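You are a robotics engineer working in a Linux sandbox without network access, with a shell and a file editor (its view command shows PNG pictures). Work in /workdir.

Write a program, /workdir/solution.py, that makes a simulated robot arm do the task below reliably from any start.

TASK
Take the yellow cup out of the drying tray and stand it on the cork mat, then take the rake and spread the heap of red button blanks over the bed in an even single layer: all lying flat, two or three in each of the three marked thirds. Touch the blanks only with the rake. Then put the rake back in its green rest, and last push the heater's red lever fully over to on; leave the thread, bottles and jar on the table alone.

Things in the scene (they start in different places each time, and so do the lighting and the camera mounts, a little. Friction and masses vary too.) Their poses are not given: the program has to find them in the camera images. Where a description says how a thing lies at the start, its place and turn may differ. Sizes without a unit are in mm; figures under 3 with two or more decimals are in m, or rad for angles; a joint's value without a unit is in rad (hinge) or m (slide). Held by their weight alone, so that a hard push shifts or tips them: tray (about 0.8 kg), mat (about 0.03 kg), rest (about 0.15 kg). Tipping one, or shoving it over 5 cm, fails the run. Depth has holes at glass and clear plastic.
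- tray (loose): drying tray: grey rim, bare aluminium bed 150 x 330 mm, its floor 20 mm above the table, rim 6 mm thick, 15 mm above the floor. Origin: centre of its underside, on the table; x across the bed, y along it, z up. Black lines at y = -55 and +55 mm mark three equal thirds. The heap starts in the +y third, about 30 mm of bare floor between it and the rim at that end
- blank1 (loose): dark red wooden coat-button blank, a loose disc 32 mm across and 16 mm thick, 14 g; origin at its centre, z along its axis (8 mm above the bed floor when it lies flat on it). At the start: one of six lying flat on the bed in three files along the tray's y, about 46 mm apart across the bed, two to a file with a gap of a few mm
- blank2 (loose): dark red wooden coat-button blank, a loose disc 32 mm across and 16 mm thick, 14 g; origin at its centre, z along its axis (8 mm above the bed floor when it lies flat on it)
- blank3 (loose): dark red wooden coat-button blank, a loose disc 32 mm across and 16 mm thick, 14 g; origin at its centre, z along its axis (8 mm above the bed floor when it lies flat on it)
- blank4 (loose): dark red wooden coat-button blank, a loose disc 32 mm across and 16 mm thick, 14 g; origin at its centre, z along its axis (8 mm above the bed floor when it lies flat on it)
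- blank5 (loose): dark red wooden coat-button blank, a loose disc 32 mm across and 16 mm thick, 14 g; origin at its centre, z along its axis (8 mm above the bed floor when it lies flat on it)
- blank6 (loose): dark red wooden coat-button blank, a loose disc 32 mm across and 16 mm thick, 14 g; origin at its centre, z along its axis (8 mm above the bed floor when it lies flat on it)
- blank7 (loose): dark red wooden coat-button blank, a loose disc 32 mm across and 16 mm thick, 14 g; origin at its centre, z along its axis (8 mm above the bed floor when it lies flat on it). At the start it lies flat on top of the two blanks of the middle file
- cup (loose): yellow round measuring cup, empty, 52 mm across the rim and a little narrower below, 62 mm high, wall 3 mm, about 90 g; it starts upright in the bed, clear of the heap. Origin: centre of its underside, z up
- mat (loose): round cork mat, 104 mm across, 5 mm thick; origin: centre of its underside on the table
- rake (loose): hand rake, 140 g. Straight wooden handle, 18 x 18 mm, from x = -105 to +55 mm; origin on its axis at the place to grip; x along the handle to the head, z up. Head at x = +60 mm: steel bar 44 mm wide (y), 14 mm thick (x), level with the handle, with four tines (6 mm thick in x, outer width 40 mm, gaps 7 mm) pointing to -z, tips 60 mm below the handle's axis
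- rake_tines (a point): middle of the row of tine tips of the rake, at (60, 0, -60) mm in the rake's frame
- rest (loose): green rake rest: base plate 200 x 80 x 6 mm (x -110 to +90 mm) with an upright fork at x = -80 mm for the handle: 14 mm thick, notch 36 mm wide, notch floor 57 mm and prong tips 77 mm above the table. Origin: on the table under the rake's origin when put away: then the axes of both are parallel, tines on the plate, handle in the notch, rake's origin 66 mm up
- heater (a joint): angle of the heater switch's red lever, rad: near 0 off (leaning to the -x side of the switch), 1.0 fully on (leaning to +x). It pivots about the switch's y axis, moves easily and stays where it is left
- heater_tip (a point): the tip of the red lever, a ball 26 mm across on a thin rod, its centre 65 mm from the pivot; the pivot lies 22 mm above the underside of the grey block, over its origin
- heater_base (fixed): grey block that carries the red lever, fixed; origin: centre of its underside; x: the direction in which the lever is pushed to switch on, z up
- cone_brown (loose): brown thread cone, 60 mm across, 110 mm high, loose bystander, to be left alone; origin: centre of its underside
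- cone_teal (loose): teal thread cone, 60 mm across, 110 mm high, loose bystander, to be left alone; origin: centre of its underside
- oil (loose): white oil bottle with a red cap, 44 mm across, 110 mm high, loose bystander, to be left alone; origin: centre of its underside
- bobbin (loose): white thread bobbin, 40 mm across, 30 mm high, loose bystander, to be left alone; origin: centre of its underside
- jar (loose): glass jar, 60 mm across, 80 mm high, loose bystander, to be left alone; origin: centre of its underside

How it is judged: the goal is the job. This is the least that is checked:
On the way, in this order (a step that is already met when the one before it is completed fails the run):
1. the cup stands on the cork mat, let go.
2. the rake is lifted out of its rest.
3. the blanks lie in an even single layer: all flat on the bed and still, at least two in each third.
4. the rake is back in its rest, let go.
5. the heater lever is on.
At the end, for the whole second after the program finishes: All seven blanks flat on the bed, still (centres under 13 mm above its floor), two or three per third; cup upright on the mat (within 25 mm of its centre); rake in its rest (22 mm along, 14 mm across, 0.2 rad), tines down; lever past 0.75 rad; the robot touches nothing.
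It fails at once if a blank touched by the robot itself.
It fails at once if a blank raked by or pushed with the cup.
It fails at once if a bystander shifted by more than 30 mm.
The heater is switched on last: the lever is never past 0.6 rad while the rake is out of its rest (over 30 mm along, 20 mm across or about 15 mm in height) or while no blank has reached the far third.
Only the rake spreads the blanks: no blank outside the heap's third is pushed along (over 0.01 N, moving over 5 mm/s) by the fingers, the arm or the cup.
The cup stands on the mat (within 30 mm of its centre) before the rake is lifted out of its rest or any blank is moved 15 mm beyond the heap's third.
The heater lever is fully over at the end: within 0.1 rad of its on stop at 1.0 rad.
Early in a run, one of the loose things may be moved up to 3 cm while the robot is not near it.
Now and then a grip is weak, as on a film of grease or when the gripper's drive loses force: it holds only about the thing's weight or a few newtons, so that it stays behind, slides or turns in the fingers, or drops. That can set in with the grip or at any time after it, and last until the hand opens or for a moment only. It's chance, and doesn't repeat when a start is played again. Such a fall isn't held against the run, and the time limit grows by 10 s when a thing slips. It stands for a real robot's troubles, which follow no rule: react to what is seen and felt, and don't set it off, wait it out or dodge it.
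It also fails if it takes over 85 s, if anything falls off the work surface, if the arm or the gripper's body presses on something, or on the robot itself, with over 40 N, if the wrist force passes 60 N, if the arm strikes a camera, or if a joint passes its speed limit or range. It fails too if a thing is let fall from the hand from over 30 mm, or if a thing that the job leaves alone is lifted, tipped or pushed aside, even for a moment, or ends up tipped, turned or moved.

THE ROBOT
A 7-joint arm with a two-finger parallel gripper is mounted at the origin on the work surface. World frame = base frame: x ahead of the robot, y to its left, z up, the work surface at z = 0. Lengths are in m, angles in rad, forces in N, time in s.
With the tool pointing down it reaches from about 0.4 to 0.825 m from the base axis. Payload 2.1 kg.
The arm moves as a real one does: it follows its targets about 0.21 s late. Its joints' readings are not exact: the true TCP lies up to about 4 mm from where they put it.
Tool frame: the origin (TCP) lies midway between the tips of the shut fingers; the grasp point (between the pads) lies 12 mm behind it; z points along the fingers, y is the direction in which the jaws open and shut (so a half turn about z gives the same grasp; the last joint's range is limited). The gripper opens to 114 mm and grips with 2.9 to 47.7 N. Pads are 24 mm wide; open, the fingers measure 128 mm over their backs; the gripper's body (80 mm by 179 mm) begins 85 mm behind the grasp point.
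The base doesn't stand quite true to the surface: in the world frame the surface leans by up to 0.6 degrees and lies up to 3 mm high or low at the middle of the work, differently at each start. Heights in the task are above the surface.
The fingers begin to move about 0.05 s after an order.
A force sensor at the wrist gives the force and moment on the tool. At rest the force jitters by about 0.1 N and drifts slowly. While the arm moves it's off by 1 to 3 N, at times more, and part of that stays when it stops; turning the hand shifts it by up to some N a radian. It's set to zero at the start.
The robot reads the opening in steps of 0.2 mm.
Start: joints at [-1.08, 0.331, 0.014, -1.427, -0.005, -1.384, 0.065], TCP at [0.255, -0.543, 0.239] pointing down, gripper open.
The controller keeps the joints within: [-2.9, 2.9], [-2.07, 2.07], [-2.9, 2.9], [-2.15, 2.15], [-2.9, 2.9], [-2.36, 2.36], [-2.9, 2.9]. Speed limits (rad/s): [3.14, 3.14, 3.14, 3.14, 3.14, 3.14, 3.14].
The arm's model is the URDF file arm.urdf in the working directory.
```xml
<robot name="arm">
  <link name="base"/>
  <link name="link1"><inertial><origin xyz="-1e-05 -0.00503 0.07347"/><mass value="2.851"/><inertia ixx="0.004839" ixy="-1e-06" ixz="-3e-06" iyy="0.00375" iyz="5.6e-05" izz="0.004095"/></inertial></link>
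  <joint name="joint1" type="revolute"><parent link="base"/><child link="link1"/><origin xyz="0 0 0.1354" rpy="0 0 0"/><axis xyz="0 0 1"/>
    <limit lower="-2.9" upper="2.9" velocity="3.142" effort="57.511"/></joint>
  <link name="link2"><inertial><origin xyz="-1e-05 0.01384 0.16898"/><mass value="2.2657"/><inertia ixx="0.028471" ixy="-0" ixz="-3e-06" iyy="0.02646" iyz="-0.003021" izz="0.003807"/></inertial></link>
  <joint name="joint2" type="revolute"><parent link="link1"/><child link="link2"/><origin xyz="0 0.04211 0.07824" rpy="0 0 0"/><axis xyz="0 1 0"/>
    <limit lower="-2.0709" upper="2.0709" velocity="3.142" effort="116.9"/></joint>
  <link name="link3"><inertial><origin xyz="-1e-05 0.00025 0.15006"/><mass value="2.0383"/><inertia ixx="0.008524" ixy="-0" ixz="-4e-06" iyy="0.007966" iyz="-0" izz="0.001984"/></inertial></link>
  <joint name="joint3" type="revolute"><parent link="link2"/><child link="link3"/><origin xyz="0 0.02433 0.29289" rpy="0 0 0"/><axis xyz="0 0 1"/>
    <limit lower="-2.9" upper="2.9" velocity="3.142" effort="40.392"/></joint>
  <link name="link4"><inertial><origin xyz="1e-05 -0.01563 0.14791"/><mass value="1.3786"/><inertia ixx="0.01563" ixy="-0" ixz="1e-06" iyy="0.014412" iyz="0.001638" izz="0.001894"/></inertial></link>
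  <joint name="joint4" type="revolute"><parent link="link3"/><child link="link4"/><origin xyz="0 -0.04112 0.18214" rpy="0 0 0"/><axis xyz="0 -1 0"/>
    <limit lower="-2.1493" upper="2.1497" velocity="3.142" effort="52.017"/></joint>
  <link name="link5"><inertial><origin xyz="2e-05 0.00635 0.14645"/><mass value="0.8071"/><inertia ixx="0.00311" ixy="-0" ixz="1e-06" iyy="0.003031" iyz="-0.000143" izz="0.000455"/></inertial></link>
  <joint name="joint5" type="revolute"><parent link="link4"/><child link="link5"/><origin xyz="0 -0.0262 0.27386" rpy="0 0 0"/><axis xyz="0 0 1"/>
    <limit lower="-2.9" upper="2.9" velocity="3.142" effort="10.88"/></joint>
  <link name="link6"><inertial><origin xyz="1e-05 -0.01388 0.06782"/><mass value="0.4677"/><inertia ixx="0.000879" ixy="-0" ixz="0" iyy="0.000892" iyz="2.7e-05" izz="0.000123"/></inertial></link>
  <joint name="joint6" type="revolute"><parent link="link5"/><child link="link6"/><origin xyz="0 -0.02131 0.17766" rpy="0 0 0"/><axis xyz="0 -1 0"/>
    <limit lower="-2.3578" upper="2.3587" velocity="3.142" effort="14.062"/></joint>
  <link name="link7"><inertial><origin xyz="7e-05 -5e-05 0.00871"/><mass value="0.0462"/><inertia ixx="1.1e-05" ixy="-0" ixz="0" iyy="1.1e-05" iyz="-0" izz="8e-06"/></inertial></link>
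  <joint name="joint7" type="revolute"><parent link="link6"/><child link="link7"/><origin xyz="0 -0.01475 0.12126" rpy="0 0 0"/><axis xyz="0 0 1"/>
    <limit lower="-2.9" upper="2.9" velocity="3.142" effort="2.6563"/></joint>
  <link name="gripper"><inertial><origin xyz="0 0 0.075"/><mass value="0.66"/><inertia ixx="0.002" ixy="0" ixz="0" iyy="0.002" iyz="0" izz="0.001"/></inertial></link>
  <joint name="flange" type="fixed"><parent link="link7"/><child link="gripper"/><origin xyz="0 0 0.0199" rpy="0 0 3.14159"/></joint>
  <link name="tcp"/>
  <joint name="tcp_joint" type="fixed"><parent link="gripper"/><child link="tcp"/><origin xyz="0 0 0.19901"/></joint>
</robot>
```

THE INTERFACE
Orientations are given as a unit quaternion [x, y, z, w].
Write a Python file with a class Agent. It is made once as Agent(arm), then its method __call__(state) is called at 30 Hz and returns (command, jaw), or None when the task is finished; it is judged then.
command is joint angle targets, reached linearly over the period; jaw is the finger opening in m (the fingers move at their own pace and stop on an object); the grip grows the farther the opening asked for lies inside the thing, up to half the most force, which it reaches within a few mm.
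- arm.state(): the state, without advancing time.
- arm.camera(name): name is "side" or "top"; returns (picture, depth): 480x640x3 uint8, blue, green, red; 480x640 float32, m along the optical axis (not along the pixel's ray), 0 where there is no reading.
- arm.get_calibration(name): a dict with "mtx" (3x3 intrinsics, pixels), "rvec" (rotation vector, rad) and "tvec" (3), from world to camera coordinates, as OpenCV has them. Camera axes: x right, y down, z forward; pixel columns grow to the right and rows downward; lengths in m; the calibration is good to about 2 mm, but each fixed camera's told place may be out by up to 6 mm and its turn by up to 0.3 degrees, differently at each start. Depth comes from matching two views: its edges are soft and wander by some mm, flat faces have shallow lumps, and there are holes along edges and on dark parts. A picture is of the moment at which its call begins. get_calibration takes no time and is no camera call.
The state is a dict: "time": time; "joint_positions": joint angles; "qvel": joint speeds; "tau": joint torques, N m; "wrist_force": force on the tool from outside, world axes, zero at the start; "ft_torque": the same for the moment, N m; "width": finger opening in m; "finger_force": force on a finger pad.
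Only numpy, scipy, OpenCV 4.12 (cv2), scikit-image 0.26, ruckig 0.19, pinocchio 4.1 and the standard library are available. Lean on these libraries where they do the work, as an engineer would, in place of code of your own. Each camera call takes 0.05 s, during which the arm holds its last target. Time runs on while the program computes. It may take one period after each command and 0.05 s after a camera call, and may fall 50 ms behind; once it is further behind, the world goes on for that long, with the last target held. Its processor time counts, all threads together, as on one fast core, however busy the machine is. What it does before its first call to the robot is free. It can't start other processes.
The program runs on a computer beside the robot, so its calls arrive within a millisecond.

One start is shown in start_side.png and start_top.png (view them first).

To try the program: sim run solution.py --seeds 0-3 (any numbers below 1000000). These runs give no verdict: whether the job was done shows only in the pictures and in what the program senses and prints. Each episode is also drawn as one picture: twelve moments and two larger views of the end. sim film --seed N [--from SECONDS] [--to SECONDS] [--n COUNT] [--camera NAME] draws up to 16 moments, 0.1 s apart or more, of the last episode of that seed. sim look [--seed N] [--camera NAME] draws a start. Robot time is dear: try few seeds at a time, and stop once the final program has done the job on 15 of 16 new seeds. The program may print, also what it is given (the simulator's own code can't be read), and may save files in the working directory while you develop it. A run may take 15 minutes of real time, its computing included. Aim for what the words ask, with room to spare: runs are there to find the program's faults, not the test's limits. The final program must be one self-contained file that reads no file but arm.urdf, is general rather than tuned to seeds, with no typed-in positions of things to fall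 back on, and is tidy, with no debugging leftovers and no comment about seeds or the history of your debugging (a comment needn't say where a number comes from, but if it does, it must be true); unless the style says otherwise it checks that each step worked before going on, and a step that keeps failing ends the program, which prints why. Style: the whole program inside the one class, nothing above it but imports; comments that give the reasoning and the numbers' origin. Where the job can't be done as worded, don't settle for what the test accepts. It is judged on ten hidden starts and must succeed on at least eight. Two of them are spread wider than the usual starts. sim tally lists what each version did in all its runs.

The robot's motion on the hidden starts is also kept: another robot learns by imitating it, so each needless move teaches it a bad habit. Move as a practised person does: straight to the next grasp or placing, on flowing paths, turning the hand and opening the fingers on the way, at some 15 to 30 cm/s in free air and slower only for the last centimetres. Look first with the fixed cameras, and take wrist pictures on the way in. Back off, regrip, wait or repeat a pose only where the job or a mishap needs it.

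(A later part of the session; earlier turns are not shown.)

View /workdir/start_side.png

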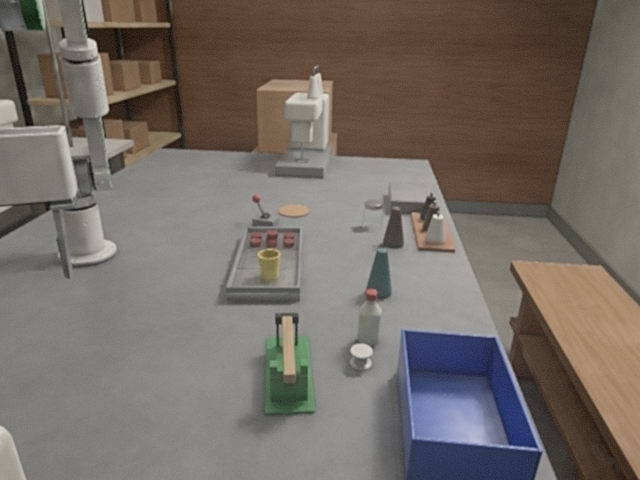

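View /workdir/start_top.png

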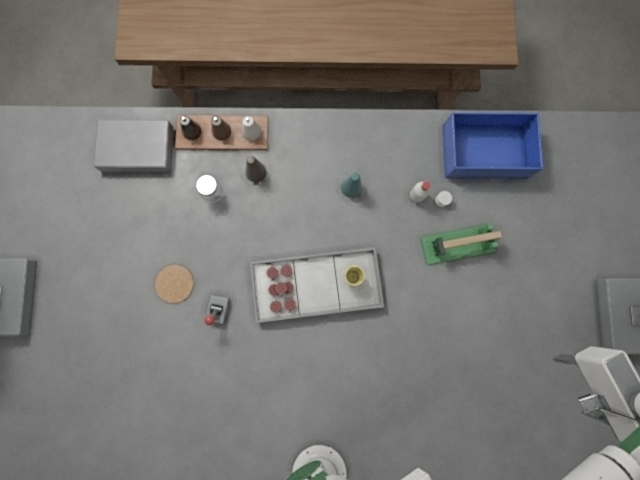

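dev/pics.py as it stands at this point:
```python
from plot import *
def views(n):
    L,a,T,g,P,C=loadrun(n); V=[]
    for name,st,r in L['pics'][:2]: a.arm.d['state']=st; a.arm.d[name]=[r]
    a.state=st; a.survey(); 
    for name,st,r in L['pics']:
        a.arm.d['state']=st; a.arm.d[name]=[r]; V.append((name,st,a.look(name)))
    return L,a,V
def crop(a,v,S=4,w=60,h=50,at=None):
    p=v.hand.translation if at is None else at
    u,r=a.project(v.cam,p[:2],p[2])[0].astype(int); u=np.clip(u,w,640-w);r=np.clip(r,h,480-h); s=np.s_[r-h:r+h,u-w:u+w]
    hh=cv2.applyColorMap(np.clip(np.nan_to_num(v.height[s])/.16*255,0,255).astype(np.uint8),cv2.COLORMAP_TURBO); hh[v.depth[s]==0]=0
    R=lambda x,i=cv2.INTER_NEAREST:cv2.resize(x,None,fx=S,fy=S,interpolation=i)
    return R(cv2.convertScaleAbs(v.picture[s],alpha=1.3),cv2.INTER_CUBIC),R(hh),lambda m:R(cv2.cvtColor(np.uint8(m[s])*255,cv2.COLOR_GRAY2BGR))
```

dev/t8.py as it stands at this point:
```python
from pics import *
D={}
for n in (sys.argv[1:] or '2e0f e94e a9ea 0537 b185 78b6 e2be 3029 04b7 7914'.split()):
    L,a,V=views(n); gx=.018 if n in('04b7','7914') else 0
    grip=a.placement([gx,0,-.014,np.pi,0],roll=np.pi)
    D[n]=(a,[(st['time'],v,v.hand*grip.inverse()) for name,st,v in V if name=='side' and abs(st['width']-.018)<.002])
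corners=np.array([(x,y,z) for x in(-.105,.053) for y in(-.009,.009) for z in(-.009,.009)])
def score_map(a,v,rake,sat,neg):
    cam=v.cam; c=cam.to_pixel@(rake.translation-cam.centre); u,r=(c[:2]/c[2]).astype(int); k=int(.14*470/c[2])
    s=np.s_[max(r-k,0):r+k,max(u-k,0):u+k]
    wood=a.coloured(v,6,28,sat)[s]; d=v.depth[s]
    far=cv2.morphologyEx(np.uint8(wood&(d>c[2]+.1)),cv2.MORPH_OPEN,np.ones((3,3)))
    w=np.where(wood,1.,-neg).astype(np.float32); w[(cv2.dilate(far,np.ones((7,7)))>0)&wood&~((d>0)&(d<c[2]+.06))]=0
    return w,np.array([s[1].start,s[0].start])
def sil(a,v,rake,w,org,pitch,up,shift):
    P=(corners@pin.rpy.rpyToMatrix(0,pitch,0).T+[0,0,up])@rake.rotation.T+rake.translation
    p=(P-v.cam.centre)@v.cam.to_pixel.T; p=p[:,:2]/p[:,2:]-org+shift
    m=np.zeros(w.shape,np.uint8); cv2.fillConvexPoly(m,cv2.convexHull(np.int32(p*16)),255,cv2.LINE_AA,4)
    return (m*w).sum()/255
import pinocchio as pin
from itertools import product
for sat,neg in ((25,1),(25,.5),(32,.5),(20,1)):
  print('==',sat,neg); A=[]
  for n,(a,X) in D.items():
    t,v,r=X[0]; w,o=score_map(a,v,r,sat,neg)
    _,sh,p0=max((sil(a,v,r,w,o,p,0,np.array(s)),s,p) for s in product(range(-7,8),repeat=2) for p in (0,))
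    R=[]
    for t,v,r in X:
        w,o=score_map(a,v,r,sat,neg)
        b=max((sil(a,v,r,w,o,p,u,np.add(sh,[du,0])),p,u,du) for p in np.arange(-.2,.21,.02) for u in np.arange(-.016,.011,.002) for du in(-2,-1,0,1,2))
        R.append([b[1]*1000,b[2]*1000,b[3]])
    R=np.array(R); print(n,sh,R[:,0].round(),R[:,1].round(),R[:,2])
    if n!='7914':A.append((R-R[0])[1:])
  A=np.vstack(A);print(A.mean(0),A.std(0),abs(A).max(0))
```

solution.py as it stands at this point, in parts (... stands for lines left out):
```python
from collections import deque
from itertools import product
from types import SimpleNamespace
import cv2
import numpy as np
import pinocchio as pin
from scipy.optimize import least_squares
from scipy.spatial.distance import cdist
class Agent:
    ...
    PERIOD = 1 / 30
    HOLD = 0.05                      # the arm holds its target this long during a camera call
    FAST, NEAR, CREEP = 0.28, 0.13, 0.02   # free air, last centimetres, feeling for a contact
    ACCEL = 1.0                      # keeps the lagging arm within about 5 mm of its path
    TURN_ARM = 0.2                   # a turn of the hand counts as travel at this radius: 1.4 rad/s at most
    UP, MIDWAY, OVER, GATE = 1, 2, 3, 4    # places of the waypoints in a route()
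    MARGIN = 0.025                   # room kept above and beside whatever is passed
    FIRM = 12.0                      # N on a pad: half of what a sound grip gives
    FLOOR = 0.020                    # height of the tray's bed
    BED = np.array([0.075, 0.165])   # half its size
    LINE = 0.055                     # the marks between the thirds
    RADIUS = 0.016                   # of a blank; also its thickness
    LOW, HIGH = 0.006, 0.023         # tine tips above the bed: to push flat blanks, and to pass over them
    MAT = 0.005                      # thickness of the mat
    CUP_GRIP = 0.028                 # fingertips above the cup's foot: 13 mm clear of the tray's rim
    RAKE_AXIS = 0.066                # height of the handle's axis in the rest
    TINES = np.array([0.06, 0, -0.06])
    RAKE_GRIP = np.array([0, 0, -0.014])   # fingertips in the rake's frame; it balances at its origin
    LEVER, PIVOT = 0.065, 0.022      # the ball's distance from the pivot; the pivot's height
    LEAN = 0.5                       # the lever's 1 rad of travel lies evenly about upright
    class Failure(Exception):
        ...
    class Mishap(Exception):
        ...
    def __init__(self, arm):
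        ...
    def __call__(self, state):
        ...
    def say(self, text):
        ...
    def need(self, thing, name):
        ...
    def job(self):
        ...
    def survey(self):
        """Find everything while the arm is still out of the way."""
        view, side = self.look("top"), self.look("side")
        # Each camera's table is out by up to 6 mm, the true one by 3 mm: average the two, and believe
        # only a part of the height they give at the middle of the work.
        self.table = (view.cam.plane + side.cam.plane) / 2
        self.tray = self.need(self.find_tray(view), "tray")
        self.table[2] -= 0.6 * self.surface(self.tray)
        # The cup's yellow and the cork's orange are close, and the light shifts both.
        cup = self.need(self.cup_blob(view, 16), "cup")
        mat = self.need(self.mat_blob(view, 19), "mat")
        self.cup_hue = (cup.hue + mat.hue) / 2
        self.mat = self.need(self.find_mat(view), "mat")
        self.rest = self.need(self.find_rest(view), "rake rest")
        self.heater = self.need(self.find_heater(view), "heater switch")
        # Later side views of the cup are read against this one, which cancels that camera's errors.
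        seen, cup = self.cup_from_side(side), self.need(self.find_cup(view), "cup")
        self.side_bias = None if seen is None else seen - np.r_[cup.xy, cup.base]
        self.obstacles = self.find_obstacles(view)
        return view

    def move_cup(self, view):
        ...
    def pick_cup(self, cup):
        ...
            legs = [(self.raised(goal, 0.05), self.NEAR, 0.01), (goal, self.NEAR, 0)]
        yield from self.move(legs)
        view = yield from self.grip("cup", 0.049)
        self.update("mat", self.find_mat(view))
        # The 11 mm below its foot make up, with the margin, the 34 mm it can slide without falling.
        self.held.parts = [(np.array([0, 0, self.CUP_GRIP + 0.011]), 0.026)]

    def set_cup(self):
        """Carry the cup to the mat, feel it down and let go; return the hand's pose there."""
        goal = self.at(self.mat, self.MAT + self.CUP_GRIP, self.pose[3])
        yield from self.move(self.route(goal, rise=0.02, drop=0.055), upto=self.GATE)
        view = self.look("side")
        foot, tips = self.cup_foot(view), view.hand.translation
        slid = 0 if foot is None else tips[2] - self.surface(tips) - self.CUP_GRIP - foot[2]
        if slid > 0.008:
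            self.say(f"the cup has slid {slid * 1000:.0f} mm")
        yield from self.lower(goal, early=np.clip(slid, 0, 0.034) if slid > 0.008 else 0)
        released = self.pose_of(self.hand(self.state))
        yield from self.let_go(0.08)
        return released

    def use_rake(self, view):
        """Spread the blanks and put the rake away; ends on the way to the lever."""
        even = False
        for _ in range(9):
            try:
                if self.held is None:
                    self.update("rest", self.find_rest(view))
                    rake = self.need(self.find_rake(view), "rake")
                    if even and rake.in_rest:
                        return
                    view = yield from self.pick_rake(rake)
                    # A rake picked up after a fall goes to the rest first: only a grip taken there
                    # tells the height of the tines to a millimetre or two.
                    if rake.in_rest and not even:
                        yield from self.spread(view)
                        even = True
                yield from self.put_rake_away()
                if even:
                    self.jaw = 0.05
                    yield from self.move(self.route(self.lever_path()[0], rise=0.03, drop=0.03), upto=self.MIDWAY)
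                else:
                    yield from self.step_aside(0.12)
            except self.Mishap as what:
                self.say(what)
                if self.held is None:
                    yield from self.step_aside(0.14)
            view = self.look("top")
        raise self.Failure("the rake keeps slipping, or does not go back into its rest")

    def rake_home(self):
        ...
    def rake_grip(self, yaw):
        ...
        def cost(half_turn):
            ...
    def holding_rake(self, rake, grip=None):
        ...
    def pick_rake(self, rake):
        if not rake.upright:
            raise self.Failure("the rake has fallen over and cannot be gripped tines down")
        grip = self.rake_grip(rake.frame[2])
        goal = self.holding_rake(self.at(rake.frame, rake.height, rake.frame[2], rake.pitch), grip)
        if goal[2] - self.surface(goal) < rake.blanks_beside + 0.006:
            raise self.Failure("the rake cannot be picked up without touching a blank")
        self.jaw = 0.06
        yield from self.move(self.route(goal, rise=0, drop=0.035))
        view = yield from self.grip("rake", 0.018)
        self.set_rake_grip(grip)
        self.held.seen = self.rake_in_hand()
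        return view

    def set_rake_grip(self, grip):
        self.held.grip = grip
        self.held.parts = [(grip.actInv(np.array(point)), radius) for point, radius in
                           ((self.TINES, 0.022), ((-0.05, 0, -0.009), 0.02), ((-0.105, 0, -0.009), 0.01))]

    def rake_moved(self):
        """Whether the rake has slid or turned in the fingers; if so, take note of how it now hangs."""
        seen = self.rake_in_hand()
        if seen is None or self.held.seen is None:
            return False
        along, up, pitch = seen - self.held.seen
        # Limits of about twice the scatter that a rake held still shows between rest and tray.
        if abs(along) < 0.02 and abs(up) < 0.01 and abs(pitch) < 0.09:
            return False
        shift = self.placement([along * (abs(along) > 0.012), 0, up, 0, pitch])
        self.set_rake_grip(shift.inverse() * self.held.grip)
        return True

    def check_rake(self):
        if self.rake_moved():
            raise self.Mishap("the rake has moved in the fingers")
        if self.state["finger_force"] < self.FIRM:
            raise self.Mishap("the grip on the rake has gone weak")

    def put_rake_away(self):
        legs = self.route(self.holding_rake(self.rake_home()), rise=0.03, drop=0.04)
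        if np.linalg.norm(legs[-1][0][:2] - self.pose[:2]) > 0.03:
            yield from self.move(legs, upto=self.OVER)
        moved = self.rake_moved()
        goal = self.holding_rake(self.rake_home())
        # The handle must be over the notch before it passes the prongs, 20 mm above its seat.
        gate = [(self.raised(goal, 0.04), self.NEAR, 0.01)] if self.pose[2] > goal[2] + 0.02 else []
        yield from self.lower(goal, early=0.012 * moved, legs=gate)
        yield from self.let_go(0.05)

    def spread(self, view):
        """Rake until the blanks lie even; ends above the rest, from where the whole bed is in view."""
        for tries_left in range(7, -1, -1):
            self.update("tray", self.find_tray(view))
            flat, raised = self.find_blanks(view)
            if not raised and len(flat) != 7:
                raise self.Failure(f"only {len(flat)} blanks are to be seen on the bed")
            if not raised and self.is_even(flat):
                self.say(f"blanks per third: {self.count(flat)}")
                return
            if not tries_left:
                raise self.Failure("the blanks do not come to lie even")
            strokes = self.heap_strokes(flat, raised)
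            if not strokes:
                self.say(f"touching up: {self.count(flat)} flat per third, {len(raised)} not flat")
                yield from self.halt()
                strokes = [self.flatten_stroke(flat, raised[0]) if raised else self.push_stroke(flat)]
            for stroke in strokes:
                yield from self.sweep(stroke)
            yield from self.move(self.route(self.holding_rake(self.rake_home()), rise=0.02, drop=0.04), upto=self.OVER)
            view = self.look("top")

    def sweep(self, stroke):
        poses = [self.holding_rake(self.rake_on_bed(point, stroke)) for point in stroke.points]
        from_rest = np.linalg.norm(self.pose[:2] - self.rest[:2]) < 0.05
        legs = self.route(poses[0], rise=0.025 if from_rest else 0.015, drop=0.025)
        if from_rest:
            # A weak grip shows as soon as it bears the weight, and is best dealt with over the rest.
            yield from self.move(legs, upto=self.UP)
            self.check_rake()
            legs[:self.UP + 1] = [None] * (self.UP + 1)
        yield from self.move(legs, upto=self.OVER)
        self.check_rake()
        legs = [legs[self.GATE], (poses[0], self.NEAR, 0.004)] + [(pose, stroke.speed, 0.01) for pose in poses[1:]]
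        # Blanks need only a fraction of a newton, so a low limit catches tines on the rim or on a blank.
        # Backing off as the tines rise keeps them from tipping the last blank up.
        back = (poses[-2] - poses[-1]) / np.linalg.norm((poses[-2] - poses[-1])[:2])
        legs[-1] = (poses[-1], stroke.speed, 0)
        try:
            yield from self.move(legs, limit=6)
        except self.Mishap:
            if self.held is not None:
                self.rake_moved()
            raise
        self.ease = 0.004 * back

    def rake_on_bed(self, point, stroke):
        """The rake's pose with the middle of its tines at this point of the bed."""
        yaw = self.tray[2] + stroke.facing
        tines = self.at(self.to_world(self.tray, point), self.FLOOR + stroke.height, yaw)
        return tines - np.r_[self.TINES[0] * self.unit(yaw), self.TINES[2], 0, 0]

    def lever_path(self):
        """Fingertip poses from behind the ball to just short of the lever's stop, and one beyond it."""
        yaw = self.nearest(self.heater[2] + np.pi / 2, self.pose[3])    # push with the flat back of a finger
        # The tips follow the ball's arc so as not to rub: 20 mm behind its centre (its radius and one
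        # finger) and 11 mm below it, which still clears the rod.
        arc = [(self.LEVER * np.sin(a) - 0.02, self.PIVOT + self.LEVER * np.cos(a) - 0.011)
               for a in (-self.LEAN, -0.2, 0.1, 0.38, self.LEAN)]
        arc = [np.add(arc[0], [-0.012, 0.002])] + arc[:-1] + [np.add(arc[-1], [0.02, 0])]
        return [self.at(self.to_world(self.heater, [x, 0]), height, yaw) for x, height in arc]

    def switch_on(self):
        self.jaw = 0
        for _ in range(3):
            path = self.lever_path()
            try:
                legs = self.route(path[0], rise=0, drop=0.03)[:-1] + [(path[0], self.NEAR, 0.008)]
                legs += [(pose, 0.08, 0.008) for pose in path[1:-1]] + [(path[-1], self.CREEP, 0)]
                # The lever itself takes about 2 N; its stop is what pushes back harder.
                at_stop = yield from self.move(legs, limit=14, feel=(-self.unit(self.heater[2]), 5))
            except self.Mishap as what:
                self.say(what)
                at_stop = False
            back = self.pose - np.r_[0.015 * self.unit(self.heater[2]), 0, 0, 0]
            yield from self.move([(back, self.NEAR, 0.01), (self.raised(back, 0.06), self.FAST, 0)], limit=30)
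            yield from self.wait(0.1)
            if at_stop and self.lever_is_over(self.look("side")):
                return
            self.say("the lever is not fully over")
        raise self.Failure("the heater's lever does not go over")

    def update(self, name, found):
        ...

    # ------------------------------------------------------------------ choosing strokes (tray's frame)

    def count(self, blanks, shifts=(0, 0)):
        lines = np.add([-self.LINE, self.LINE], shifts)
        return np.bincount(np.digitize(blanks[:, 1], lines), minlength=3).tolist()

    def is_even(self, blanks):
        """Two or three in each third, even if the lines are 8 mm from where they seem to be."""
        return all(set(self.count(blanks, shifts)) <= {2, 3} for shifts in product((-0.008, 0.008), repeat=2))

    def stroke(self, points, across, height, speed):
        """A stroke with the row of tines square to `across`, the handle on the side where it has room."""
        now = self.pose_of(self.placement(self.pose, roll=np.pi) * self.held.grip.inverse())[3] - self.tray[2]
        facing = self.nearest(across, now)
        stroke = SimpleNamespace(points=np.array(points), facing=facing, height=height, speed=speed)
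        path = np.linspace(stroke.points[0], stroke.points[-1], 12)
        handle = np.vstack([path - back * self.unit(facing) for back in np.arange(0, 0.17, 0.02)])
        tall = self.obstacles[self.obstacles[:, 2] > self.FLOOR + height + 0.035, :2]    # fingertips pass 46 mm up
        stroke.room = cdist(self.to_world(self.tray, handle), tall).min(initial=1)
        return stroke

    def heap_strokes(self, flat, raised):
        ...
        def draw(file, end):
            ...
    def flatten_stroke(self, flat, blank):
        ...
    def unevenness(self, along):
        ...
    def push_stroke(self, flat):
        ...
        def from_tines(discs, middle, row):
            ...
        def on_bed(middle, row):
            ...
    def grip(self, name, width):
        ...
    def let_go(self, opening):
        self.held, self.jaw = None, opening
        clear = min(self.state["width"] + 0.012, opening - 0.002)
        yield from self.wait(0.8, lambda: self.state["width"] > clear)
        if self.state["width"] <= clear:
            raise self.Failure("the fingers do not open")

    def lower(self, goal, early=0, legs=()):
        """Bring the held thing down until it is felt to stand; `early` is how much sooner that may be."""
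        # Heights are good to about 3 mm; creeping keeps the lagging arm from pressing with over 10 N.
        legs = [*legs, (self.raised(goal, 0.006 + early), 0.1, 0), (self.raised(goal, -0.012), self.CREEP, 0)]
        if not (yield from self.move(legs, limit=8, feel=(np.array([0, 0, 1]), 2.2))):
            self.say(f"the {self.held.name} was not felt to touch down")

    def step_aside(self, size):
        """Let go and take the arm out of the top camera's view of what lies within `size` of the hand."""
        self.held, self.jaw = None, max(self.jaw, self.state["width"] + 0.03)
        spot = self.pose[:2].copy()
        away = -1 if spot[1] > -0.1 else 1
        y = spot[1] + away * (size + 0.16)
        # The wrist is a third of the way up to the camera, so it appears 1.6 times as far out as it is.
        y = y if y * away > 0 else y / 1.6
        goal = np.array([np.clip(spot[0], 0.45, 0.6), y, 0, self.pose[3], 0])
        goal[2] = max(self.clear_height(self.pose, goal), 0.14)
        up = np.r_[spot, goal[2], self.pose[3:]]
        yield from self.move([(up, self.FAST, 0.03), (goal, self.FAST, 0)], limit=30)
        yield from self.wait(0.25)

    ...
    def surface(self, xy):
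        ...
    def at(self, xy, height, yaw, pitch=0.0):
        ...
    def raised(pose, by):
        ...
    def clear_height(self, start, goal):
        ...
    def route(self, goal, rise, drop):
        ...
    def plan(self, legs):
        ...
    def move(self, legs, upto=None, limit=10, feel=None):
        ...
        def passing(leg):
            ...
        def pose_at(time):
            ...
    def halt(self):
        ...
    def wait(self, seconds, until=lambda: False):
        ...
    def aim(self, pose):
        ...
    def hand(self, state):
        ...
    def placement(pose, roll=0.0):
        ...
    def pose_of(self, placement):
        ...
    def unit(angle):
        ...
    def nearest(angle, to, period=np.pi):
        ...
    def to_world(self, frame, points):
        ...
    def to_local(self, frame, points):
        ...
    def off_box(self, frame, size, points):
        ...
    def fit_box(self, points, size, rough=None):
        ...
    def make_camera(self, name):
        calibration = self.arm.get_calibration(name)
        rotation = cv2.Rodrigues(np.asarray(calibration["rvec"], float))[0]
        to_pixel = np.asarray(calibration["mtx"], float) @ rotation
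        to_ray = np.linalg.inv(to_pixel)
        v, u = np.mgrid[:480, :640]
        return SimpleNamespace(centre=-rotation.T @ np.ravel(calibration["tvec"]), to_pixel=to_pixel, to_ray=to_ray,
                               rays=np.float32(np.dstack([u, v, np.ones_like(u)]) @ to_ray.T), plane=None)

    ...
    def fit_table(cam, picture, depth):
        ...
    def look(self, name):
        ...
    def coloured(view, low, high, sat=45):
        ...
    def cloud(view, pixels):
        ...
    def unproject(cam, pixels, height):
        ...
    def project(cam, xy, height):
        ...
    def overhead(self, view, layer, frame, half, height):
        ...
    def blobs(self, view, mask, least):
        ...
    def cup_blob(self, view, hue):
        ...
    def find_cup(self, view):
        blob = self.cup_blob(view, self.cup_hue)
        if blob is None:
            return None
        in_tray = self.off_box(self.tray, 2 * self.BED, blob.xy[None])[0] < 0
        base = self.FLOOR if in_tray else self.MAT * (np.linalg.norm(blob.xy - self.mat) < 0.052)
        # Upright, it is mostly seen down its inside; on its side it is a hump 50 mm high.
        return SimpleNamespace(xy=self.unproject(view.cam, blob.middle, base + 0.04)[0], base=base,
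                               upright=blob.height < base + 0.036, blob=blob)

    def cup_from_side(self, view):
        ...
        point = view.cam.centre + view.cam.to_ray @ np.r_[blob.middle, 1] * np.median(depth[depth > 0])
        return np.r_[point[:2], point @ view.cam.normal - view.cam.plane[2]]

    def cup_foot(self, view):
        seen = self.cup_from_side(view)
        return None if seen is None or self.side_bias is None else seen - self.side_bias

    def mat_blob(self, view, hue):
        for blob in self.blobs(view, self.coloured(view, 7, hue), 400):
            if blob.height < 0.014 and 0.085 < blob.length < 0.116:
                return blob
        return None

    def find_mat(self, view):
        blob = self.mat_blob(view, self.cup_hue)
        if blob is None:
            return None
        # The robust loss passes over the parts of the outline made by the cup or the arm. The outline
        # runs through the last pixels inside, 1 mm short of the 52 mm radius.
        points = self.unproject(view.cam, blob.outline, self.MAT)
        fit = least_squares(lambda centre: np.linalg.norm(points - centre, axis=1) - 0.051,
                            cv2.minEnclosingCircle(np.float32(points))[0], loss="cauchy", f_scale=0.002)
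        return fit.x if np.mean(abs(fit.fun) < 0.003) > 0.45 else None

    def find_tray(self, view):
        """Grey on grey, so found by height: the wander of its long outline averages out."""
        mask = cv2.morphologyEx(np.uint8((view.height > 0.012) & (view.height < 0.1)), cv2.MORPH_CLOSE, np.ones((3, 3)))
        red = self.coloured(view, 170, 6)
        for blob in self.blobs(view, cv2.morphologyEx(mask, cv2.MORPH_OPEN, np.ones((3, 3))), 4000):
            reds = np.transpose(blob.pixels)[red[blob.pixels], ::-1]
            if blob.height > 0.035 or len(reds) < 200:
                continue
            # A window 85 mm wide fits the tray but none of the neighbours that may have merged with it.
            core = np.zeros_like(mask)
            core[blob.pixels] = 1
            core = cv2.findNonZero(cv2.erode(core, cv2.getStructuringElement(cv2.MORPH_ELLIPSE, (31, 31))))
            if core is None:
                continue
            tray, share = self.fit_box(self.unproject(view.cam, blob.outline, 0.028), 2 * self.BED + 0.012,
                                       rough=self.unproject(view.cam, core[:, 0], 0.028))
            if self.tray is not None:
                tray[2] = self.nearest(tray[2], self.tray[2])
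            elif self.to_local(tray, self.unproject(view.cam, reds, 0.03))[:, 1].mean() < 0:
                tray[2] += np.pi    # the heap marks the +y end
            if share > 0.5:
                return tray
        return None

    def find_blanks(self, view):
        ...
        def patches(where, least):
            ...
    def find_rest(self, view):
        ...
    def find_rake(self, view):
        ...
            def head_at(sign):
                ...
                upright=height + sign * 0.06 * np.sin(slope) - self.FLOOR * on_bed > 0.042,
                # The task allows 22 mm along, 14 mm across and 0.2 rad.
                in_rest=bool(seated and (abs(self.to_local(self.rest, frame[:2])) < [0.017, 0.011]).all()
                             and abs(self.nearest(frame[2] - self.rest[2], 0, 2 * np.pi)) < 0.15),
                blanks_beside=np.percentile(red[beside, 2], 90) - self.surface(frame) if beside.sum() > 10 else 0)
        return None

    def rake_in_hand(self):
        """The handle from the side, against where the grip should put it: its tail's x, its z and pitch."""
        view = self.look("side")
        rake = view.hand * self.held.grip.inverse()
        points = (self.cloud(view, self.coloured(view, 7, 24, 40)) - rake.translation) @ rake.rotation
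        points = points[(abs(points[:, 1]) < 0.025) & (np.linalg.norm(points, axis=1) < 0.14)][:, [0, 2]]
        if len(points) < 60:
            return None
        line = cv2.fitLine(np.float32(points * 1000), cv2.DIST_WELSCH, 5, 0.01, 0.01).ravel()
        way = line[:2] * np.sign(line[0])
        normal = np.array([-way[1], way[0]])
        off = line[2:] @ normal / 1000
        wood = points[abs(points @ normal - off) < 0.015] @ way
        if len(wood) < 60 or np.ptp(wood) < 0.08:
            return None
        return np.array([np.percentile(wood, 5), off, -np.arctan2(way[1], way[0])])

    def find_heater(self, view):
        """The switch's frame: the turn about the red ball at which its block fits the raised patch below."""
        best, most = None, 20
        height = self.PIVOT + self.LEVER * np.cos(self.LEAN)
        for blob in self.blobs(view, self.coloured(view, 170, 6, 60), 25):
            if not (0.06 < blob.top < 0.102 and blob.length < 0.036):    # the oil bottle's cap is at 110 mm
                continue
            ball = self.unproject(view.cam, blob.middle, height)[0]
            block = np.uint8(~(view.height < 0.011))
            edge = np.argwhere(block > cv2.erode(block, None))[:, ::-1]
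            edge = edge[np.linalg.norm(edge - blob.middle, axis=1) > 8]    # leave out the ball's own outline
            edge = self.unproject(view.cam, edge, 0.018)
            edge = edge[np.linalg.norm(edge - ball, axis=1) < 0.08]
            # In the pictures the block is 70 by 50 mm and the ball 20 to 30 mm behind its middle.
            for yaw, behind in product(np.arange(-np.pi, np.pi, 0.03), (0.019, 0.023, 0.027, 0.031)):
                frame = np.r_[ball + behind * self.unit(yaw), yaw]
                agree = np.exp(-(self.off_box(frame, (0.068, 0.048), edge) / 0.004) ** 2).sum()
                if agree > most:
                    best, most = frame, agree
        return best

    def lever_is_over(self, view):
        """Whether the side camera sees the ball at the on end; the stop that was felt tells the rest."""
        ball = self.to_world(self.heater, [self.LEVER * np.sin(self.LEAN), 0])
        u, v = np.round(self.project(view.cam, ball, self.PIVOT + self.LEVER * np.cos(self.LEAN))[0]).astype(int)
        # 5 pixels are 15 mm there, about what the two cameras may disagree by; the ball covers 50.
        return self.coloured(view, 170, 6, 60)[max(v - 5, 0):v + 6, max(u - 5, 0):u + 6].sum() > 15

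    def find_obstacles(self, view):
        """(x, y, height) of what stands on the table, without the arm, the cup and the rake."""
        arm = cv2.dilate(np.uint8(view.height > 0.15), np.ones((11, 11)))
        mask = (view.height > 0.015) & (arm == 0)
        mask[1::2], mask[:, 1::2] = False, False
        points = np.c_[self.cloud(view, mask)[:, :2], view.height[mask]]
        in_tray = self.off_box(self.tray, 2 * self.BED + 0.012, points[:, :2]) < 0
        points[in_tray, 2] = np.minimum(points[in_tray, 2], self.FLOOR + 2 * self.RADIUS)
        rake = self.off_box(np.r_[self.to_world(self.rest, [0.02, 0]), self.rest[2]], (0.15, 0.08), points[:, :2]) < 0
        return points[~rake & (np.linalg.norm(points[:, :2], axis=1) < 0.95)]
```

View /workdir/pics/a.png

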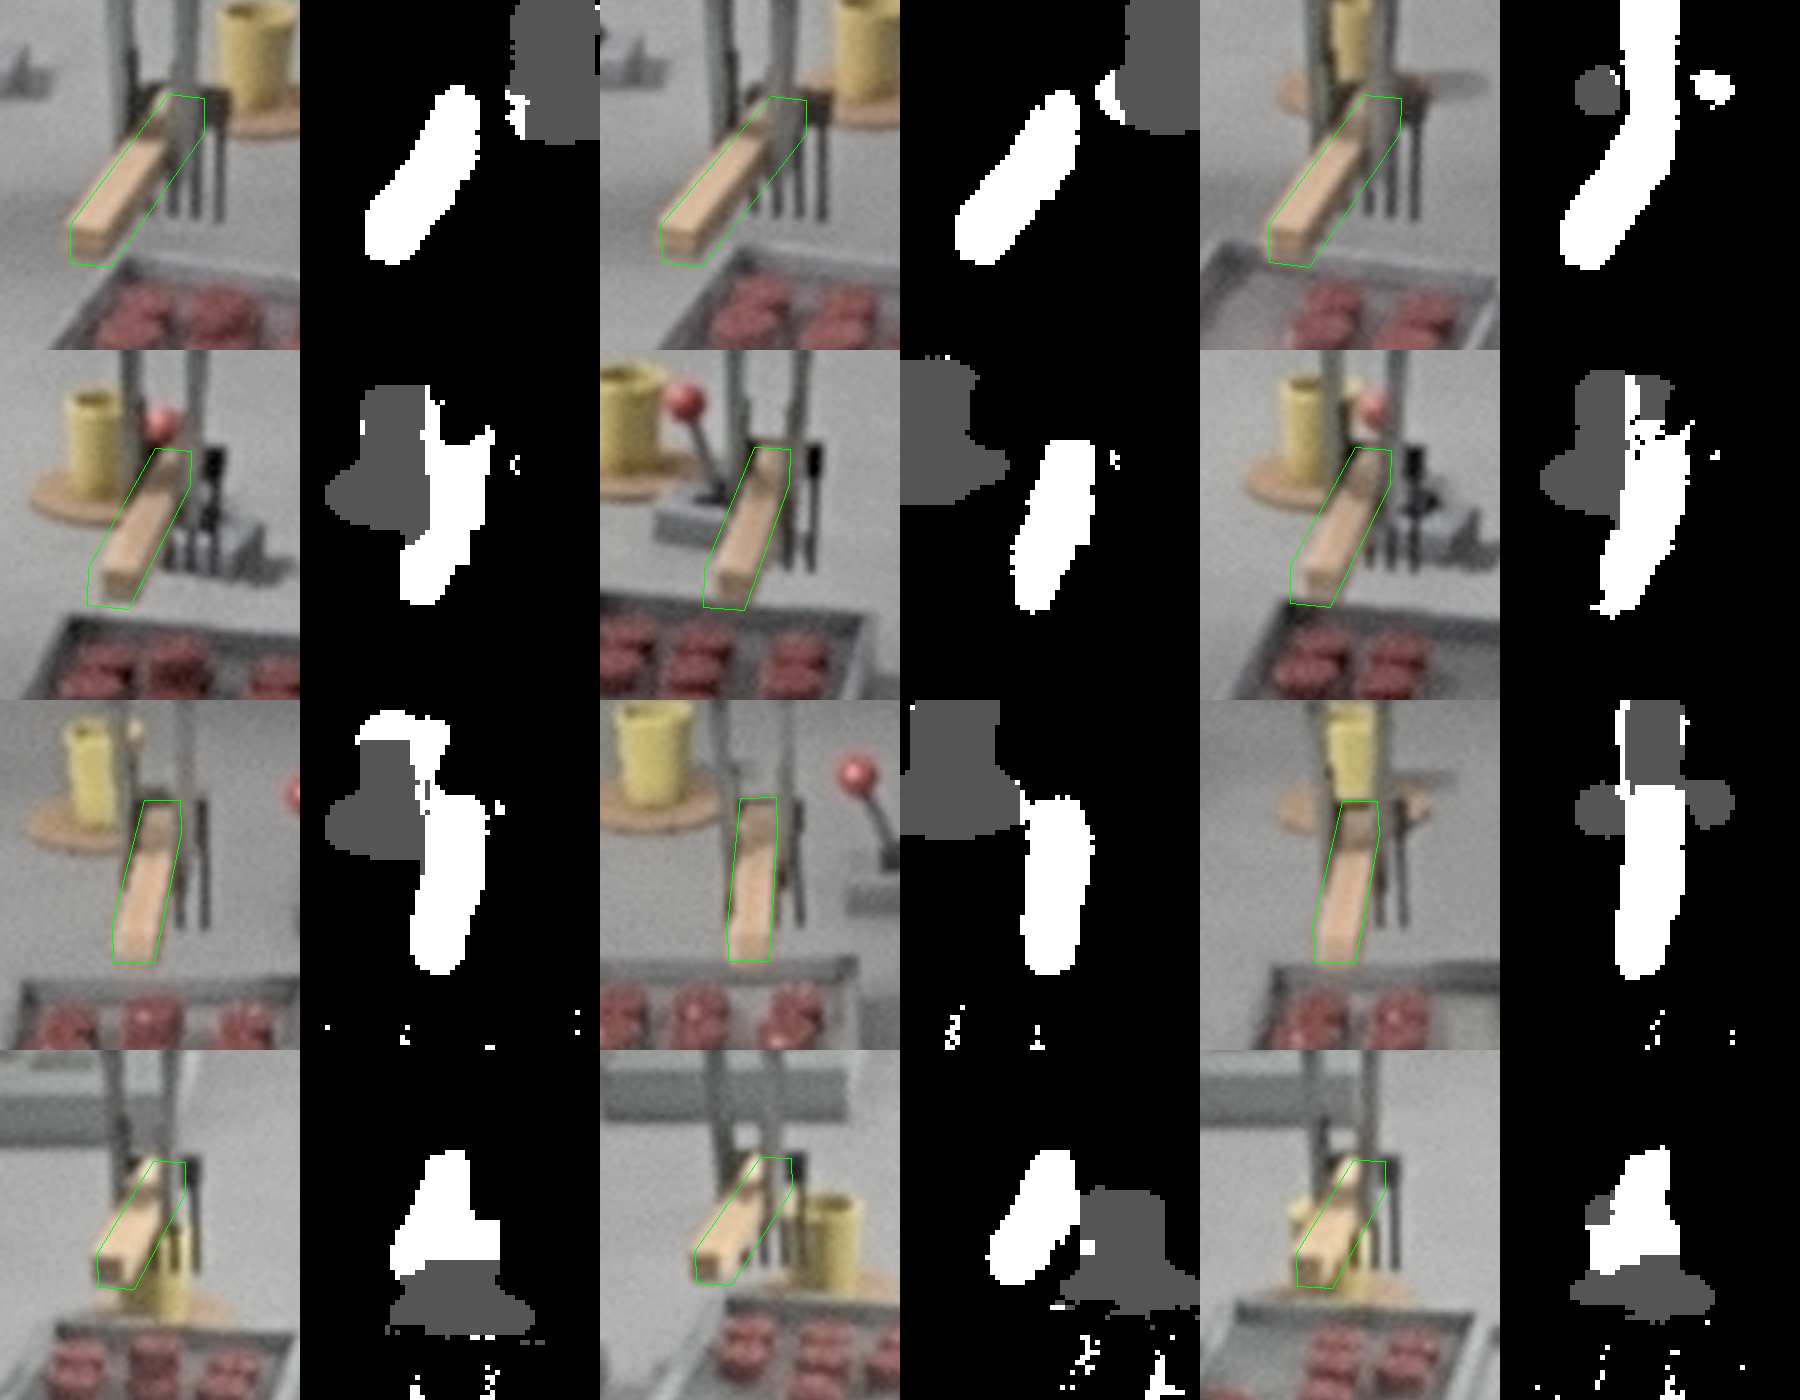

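```bash
cd /workdir; python3 - <<'E'
s=open('/workdir/solution.py').read()
def cut(a,b,new):
    global s
    i=s.index(a); j=s.index(b,i); s=s[:i]+new+s[j:]
cut("    def rake_in_hand(self):","    def find_heater",'''    def match_handle(self, trials):
        """Of trials (pitch, rise, shift right, shift down), the one whose outline best covers the held wood.

        The side camera sees the handle nearly end on, where depth is smeared but the outline's length
        tells its pitch. The shifts, in m across the line of sight, take up that camera's errors.
        """
        view = self.look("side")
        cam, rake = view.cam, view.hand * self.held.grip.inverse()
        origin = rake.translation.copy()
        origin[2] += cam.plane @ np.r_[origin[:2], 1] - self.surface(origin)
        centre = cam.to_pixel @ (origin - cam.centre)
        scale = cam.focal / centre[2]
        corner = np.maximum(centre[:2] / centre[2] - 0.13 * scale, 0).astype(int)
        window = tuple(slice(at, at + int(0.26 * scale)) for at in corner[::-1])
        wood, depth = self.coloured(view, 6, 28, 25)[window], view.depth[window]
        gain = np.where(wood, 1, -0.7).astype(np.float32)
        # The cup and the cork pass for wood; where they lie behind, the picture says nothing.
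        behind = cv2.morphologyEx(np.uint8(wood & (depth > centre[2] + 0.1)), cv2.MORPH_OPEN, np.ones((3, 3)))
        gain[wood & (cv2.dilate(behind, np.ones((9, 9))) > 0) & ~((depth > 0) & (depth < centre[2] + 0.06))] = 0
        box = np.array(list(product((-0.105, 0.053), (-0.009, 0.009), (-0.009, 0.009))))
        trials, scores = np.array(list(trials)), []
        for pitch, rise, *shift in trials:
            points = (box @ pin.rpy.rpyToMatrix(0, pitch, 0).T + [0, 0, rise]) @ rake.rotation.T + origin
            pixels = (points - cam.centre) @ cam.to_pixel.T
            pixels = pixels[:, :2] / pixels[:, 2:] - corner + np.multiply(shift, scale)
            cover = cv2.fillConvexPoly(np.zeros(gain.shape, np.uint8), cv2.convexHull(np.int32(16 * pixels)), 1, shift=4)
            scores.append(cv2.sumElems(gain * cover)[0] / scale ** 2)
        # Where the picture is in doubt, the smallest change wins.
        return trials[np.argmax(scores - np.hypot(0.1 * trials[:, 0], trials[:, 1]) * 0.006)]

''')
s=s.replace("to_pixel=to_pixel, to_ray=to_ray,\n","to_pixel=to_pixel, to_ray=to_ray,\n                               focal=calibration[\"mtx\"][0][0],\n")
open('/workdir/solution.py','w').write(s)
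E
cat > dev/t8.py <<'E'
from pics import *
from itertools import product
from types import SimpleNamespace as NS
A=[]
for n in (sys.argv[1:] or '2e0f e94e a9ea 0537 b185 78b6 e2be 3029 04b7 7914'.split()):
    L,a,V=views(n); gx=.018 if n in('04b7','7914') else 0
    a.held=NS(grip=a.placement([gx,0,-.014,np.pi,0],roll=np.pi))
    X=[v for name,st,v in V if name=='side' and abs(st['width']-.018)<.002]
    a.look=lambda n:X[0]; g=np.arange(-.012,.0121,.002); t=time.process_time()
    sh=a.match_handle(product([0],[0],g,g))[2:]; t0=time.process_time()-t; R=[]
    for v in X:
        a.look=lambda n:v; t=time.process_time()
        R.append(a.match_handle(product(np.r_[np.arange(-1,-.25,.08),np.arange(-.24,.25,.04),np.arange(.28,1.01,.08)],np.arange(-.021,.004,.003),[sh[0]],[sh[1]]))[:2]*1000); t=time.process_time()-t
    R=np.array(R); tail=R[:,1]+.105*R[:,0]; print(n,sh*1000,R[:,0].round(),R[:,1].round(),'tail',tail.round(),round(t0*1e3),round(t*1e3))
E
OMP_NUM_THREADS=1 python3 dev/t8.py
```

```text
2e0f [ 2. -2.] [0. 0. 0. 0.] [-0. -0.  3. -0.] tail [-0. -0.  3. -0.] 5 9
e94e [0. 6.] [ 0.  0. 40.  0.] [-0. -0.  3. -0.] tail [-0. -0.  7. -0.] 6 9
a9ea [-4.  2.] [  0.   0.   0.   0. -40. -40.] [-0. -0. -0.  3.  3. -0.] tail [-0. -0. -0.  3. -1. -4.] 6 10
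0537 [-6.  2.] [  0.  40. -40.  40. -40.   0.] [-0. -0.  3.  3.  3. -0.] tail [-0.  4. -1.  7. -1. -0.] 6 9
b185 [ 4. -4.] [  0.   0.   0.   0. -80.   0.] [-0. -0. -0. -3. -0. -0.] tail [-0. -0. -0. -3. -8. -0.] 6 9
78b6 [ 0. -4.] [0. 0. 0. 0. 0. 0.] [-0. -0.  3. -0.  3. -0.] tail [-0. -0.  3. -0.  3. -0.] 5 9
e2be [0. 0.] [  0.   0.   0. -40. -80.   0.] [-0. -0. -0. -0.  3. -0.] tail [-0. -0. -0. -4. -5. -0.] 5 8
3029 [-2. -4.] [ 0.  0. 40. 40.  0.  0. 40.  0. 40.  0.  0.] [-0. -0. -0. -6. -3. -0. -6. -3. -6. -0. -0.] tail [-0. -0.  4. -2. -3. -0. -2. -3. -2. -0. -0.] 6 8
04b7 [6. 0.] [-80. -40. -40. -40. -40.   0.] [ 3. -0.  3.  3.  3. -0.] tail [-5. -4. -1. -1. -1. -0.] 6 10
7914 [0. 0.] [   0.    0. -120.  -80. -120. -120.    0.    0.  -40.    0.] [-0. -0. -6. -6. -6. -9. -0. -0. -3. -3.] tail [ -0.  -0. -19. -14. -19. -22.  -0.  -0.  -7.  -3.] 5 9
```

```bash
cd /workdir; python3 - <<'E'
s=open('/workdir/solution.py').read()
def cut(a,b,new):
    global s
    i=s.index(a); j=s.index(b,i); s=s[:i]+new+s[j:]
def rep(a,b):
    global s
    assert s.count(a)==1,a
    s=s.replace(a,b)
rep('''        self.held.seen = self.rake_in_hand()
''','''        shifts = np.arange(-0.014, 0.0141, 0.002)
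        self.held.shift = self.match_handle(product([0], [0], shifts, shifts))[2:]
''')
cut("    def rake_moved(self):","    def check_rake",'''    def rake_moved(self):
        """Whether the rake has slid or turned in the fingers; if so, take note of how it now hangs."""
        pitches = np.r_[np.arange(-1, -0.25, 0.08), np.arange(-0.24, 0.25, 0.04), np.arange(0.28, 1.01, 0.08)]
        pitch, rise = self.match_handle(product(pitches, np.arange(-0.021, 0.004, 0.003), *self.held.shift[:, None]))[:2]
        # A rake that is held fast reads up to 8 mm at its tail, 6 mm at the grip and 0.08 rad.
        if abs(rise + 0.105 * pitch) < 0.011 and abs(rise) < 0.01 and abs(pitch) < 0.14:
            return False
        self.set_rake_grip(self.placement([0, 0, rise, 0, pitch]).inverse() * self.held.grip)
        return True

''')
cut("    def sweep(self, stroke):","    def rake_on_bed",'''    def sweep(self, stroke):
        poses = [self.holding_rake(self.rake_on_bed(point, stroke)) for point in stroke.points]
        from_rest = np.linalg.norm(self.pose[:2] - self.rest[:2]) < 0.06
        legs = self.route(poses[0], rise=0.025 if self.pose[2] < poses[0][2] + 0.03 else 0, drop=0.025)[:-1]
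        legs += [(poses[0], self.NEAR, 0.004)] + [(pose, stroke.speed, 0.01) for pose in poses[1:]]
        if from_rest:
            # A weak grip shows once it bears the weight, and must be known before the tines go in.
            yield from self.move(legs, upto=self.MIDWAY)
            self.check_rake()
            legs = legs[self.MIDWAY + 1:]
        # Blanks need only a fraction of a newton, so a low limit catches tines on the rim or on a blank.
        yield from self.move(legs, limit=6)
        # Easing back as the tines rise keeps them from tipping the last blank up.
        self.ease = 0.004 * (poses[-2] - poses[-1]) / np.linalg.norm((poses[-2] - poses[-1])[:2])
        self.check_rake()    # with the grey bed behind the handle, rather than the cup

''')
cut("    def set_cup(self):","    def use_rake",'''    def set_cup(self):
        """Carry the cup to the mat, feel it down and let go; return the hand's pose there."""
        def goal():
            return self.at(self.mat, self.MAT + self.CUP_GRIP, self.pose[3])

        legs = self.route(goal(), rise=0.02, drop=0.05)
        yield from self.move(legs, upto=self.OVER)
        view = self.look("side")
        foot, tips = self.cup_foot(view), view.hand.translation
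        slid = 0 if foot is None else tips[2] - self.surface(tips) - self.CUP_GRIP - foot[2]
        slid = min(slid, 0.034) if slid > 0.008 else 0    # less is within the side camera's scatter
        if slid:
            self.say(f"the cup has slid {slid * 1000:.0f} mm")
        # With the hand right above it, the near part of the mat shows once more.
        yield from self.move(legs[self.GATE:], upto=0)
        self.update("mat", self.find_mat(self.look("top")))
        yield from self.lower(goal(), early=slid, gate=max(0.025, slid + 0.01))
        released = self.pose_of(self.hand(self.state))
        yield from self.let_go(0.08)
        return released

''')
cut("    def put_rake_away(self):","    def spread",'''    def put_rake_away(self):
        goal = self.holding_rake(self.rake_home())
        if np.linalg.norm(goal[:2] - self.pose[:2]) > 0.05:
            yield from self.move(self.route(goal, rise=0.03, drop=0.04), upto=self.OVER)
        moved = self.rake_moved()
        # The handle must be over the notch before it passes the prongs, 20 mm above its seat.
        yield from self.lower(self.holding_rake(self.rake_home()), early=0.012 * moved, gate=0.04)
        yield from self.let_go(0.05)

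''')
cut("    def lower(self","    def step_aside",'''    def lower(self, goal, early, gate):
        """Set the held thing down by feel, going straight from `gate` above; it may touch `early` sooner."""
        # Heights are good to about 3 mm; creeping keeps the lagging arm from pressing with much over 10 N.
        legs = [(self.raised(goal, gate), 0.18, 0.008), (self.raised(goal, 0.006 + early), 0.11, 0)]
        legs = [leg for leg in legs if leg[0][2] < self.pose[2] + 0.005] or [(self.pose, self.CREEP, 0)]
        legs.append((self.raised(goal, -0.012), self.CREEP, 0))
        if not (yield from self.move(legs, limit=8, feel=(np.array([0, 0, 1]), 2.2))):
            self.say(f"the {self.held.name} was not felt to touch down")

''')
rep('''                yield from self.put_rake_away()
                if even:
''','''                yield from self.put_rake_away()
                even = even or self.is_even(*self.find_blanks(self.look("top")))
                if even:
''')
rep("if not raised and self.is_even(flat):","if self.is_even(flat, raised):")
cut("    def is_even","    def stroke(",'''    def is_even(self, flat, raised):
        """All flat, and two or three in each third even if the lines are 8 mm from where they seem."""
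        return len(flat) == 7 and not raised and all(
            set(self.count(flat, shifts)) <= {2, 3} for shifts in product((-0.008, 0.008), repeat=2))

''')
cut("        # The tips follow the ball's arc","        return [self.at(self.to_world(self.heater",'''        # The finger stays 20 mm behind the ball's centre: its radius and half the shut fingers. The ball's
        # back rises both with its arc and by turning (13 mm a rad); a finger that did not rise with it
        # would brake it by friction and can jam. It ends 12 mm below the centre, still clear of the rod.
        arc = [(self.LEVER * np.sin(a) - 0.02, self.PIVOT + self.LEVER * np.cos(a) - 0.012 - 0.013 * (self.LEAN - a))
               for a in (-self.LEAN, -0.25, 0.05, 0.38, self.LEAN)]
        arc = [np.add(arc[0], [-0.012, -0.003])] + arc[:-1] + [np.add(arc[-1], [0.02, 0.002])]
''')
rep("self.route(path[0], rise=0, drop=0.03)[:-1]","self.route(path[0], rise=0, drop=0.04)[:-1]")
rep("self.route(self.lever_path()[0], rise=0.03, drop=0.03)","self.route(self.lever_path()[0], rise=0.03, drop=0.04)")
cut("    def lever_is_over","    def find_obstacles",'''    def ball_from_side(self, view, xy):
        """How many pixels the ball appears from where it would at this end of its travel, if near."""
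        expected = self.project(view.cam, xy, self.PIVOT + self.LEVER * np.cos(self.LEAN))[0]
        red = np.argwhere(self.coloured(view, 170, 6, 40))[:, ::-1] - expected
        red = red[np.linalg.norm(red, axis=1) < 12]    # the cameras disagree by up to 7; the ball's radius is 4
        return np.median(red, axis=0) if len(red) > 12 else None

    def lever_is_over(self, view):
        """Whether the ball is within about 12 mm of its end; the stop that was felt tells the rest."""
        seen = self.ball_from_side(view, self.to_world(self.heater, [self.LEVER * np.sin(self.LEAN), 0]))
        return seen is not None and (self.ball_bias is None or np.linalg.norm(seen - self.ball_bias) < 4)

''')
rep('''        self.heater = self.need(self.find_heater(view), "heater switch")
        # Later side views of the cup are read against this one, which cancels that camera's errors.
''','''        self.heater, ball = self.need(self.find_heater(view), "heater switch")
        # Later side views are read against this one, which cancels that camera's errors.
        self.ball_bias = self.ball_from_side(side, ball)
''')
rep("best, most = frame, agree","best, most = (frame, ball), agree")
rep('''"""The switch's frame: the turn about the red ball at which its block fits the raised patch below."""''','''"""The switch's frame and its ball: the block is turned about the ball until it fits the raised patch."""''')
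s=s.replace("side_bias","cup_bias")
cut("    def mat_blob","    def find_tray",'''    def mat_blob(self, view, hue):
        for blob in self.blobs(view, self.coloured(view, 7, hue), 150):
            if blob.height < 0.02 and 0.07 < blob.length < 0.116 and (
                    self.mat is None or np.linalg.norm(blob.xy - self.mat) < 0.09):
                return blob
        return None

    def find_mat(self, view):
        blob = self.mat_blob(view, self.cup_hue)
        if blob is None:
            return None
        # Only the outline against the bare table is the mat's own: the rest is the cup's or the arm's.
        covered = cv2.dilate(cv2.morphologyEx(np.uint8(~(view.height < 0.045)), cv2.MORPH_OPEN, np.ones((2, 2))), None)
        outline = blob.outline[covered[blob.outline[:, 1], blob.outline[:, 0]] == 0]
        if len(outline) < 30:    # of about 110
            return None
        # It runs through the last pixels inside, 1 mm short of the 52 mm radius.
        points = self.unproject(view.cam, outline, self.MAT)
        fit = least_squares(lambda centre: np.linalg.norm(points - centre, axis=1) - 0.051,
                            blob.xy if self.mat is None else self.mat, loss="cauchy", f_scale=0.002)
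        return fit.x if np.sum(abs(fit.fun) < 0.003) > max(28, len(points) / 2) else None

''')
rep(", blob=blob)",")")
open('/workdir/solution.py','w').write(s)
E
cat > dev/t10.py <<'E'
from pics import *
for n in sys.argv[1:]:
    L,a,V=views(n); _,_,T,g,P,C=loadrun(n); F=g('wrist_force')
    push=np.array([np.linalg.norm(F[max(i-1,0):i+1].mean(0)-np.median(F[max(i-29,0):i+1],0)) for i in range(len(F))])
    free=(P[:,2]>.066)&(T<T[-1]-4.5)&(T<35)
    print(n,'max free push',np.sort(push[free])[-3:].round(1))
    o=[]
    for name,st,v in V:
        if name=='top' and st['time']<12:
            m=a.find_mat(v); a.update('mat',m); o.append((round(st['time'],1),None if m is None else (m*1000).round().tolist()))
    print('   mat',o)
    print('   ball',a.ball_bias,a.ball_from_side(V[-1][2],a.to_world(a.heater,[.0312,0])),a.lever_is_over(V[-1][2]),a.lever_is_over(V[1][2]))
E
python3 dev/t10.py 2e0f e94e a9ea 0537 b185 78b6 e2be 3029 04b7 7914
```

```text
2e0f max free push [2.5 2.6 2.6]
   mat [(0.0, [588.0, 410.0]), (8.5, [591.0, 392.0])]
   ball [-2.052 -0.853] [-2.5571 -0.1042] True False
e94e max free push [2.6 2.8 2.8]
   mat [(0.0, [388.0, 326.0]), (8.6, [412.0, 316.0])]
   ball [1.4256 0.6131] [2.5214 0.5628] True False
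a9ea max free push [2.7 2.7 3. ]
   mat [(0.0, [573.0, 394.0]), (3.0, [592.0, 385.0]), (9.1, [591.0, 384.0]), (11.3, [591.0, 384.0])]
   ball [-1.4404 -1.4838] [0.014  0.2793] True False
0537 max free push [2.6 2.7 2.9]
   mat [(0.0, [548.0, 449.0]), (3.5, [548.0, 449.0]), (8.8, [522.0, 461.0]), (11.5, [522.0, 460.0])]
   ball [-1.5305 -1.6592] [-1.0505 -1.2443] True False
b185 max free push [2.6 2.8 2.8]
   mat [(0.1, [479.0, 388.0]), (3.1, [502.0, 385.0]), (9.2, [502.0, 385.0]), (11.3, [502.0, 385.0])]
   ball [ 2.216  -1.6928] [ 1.696  -0.6486] True False
78b6 max free push [2.9 2.9 3.8]
   mat [(0.0, [572.0, 380.0]), (3.4, [558.0, 372.0]), (8.4, [558.0, 372.0]), (10.3, [558.0, 372.0])]
   ball [-1.2239 -1.6434] [ 0.2341 -1.1021] True False
e2be max free push [2.7 2.8 2.8]
   mat [(0.0, [394.0, 438.0]), (2.8, [409.0, 442.0]), (8.9, [409.0, 440.0]), (11.0, [409.0, 440.0])]
   ball [-1.2303 -0.7158] [-0.056   0.4499] True False
3029 max free push [2.7 2.9 3. ]
   mat [(0.0, [614.0, 326.0]), (3.5, [632.0, 334.0]), (8.3, [632.0, 333.0]), (10.1, [632.0, 334.0])]
   ball [-5.101  -1.7879] [-4.0277 -0.6331] True False
04b7 max free push [2.6 2.7 2.9]
   mat [(0.0, [490.0, 248.0]), (2.9, [505.0, 258.0]), (8.4, [505.0, 258.0]), (10.4, [505.0, 258.0])]
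   ball [-1.4242 -2.1825] [-0.4283 -1.4866] True False
7914 max free push [2.7 2.7 3.1]
   mat [(0.1, [384.0, 369.0]), (3.4, [405.0, 361.0]), (8.5, [405.0, 361.0]), (10.5, [405.0, 361.0])]
   ball [ 0.304  -1.5742] [ 1.1087 -1.3417] True False
```

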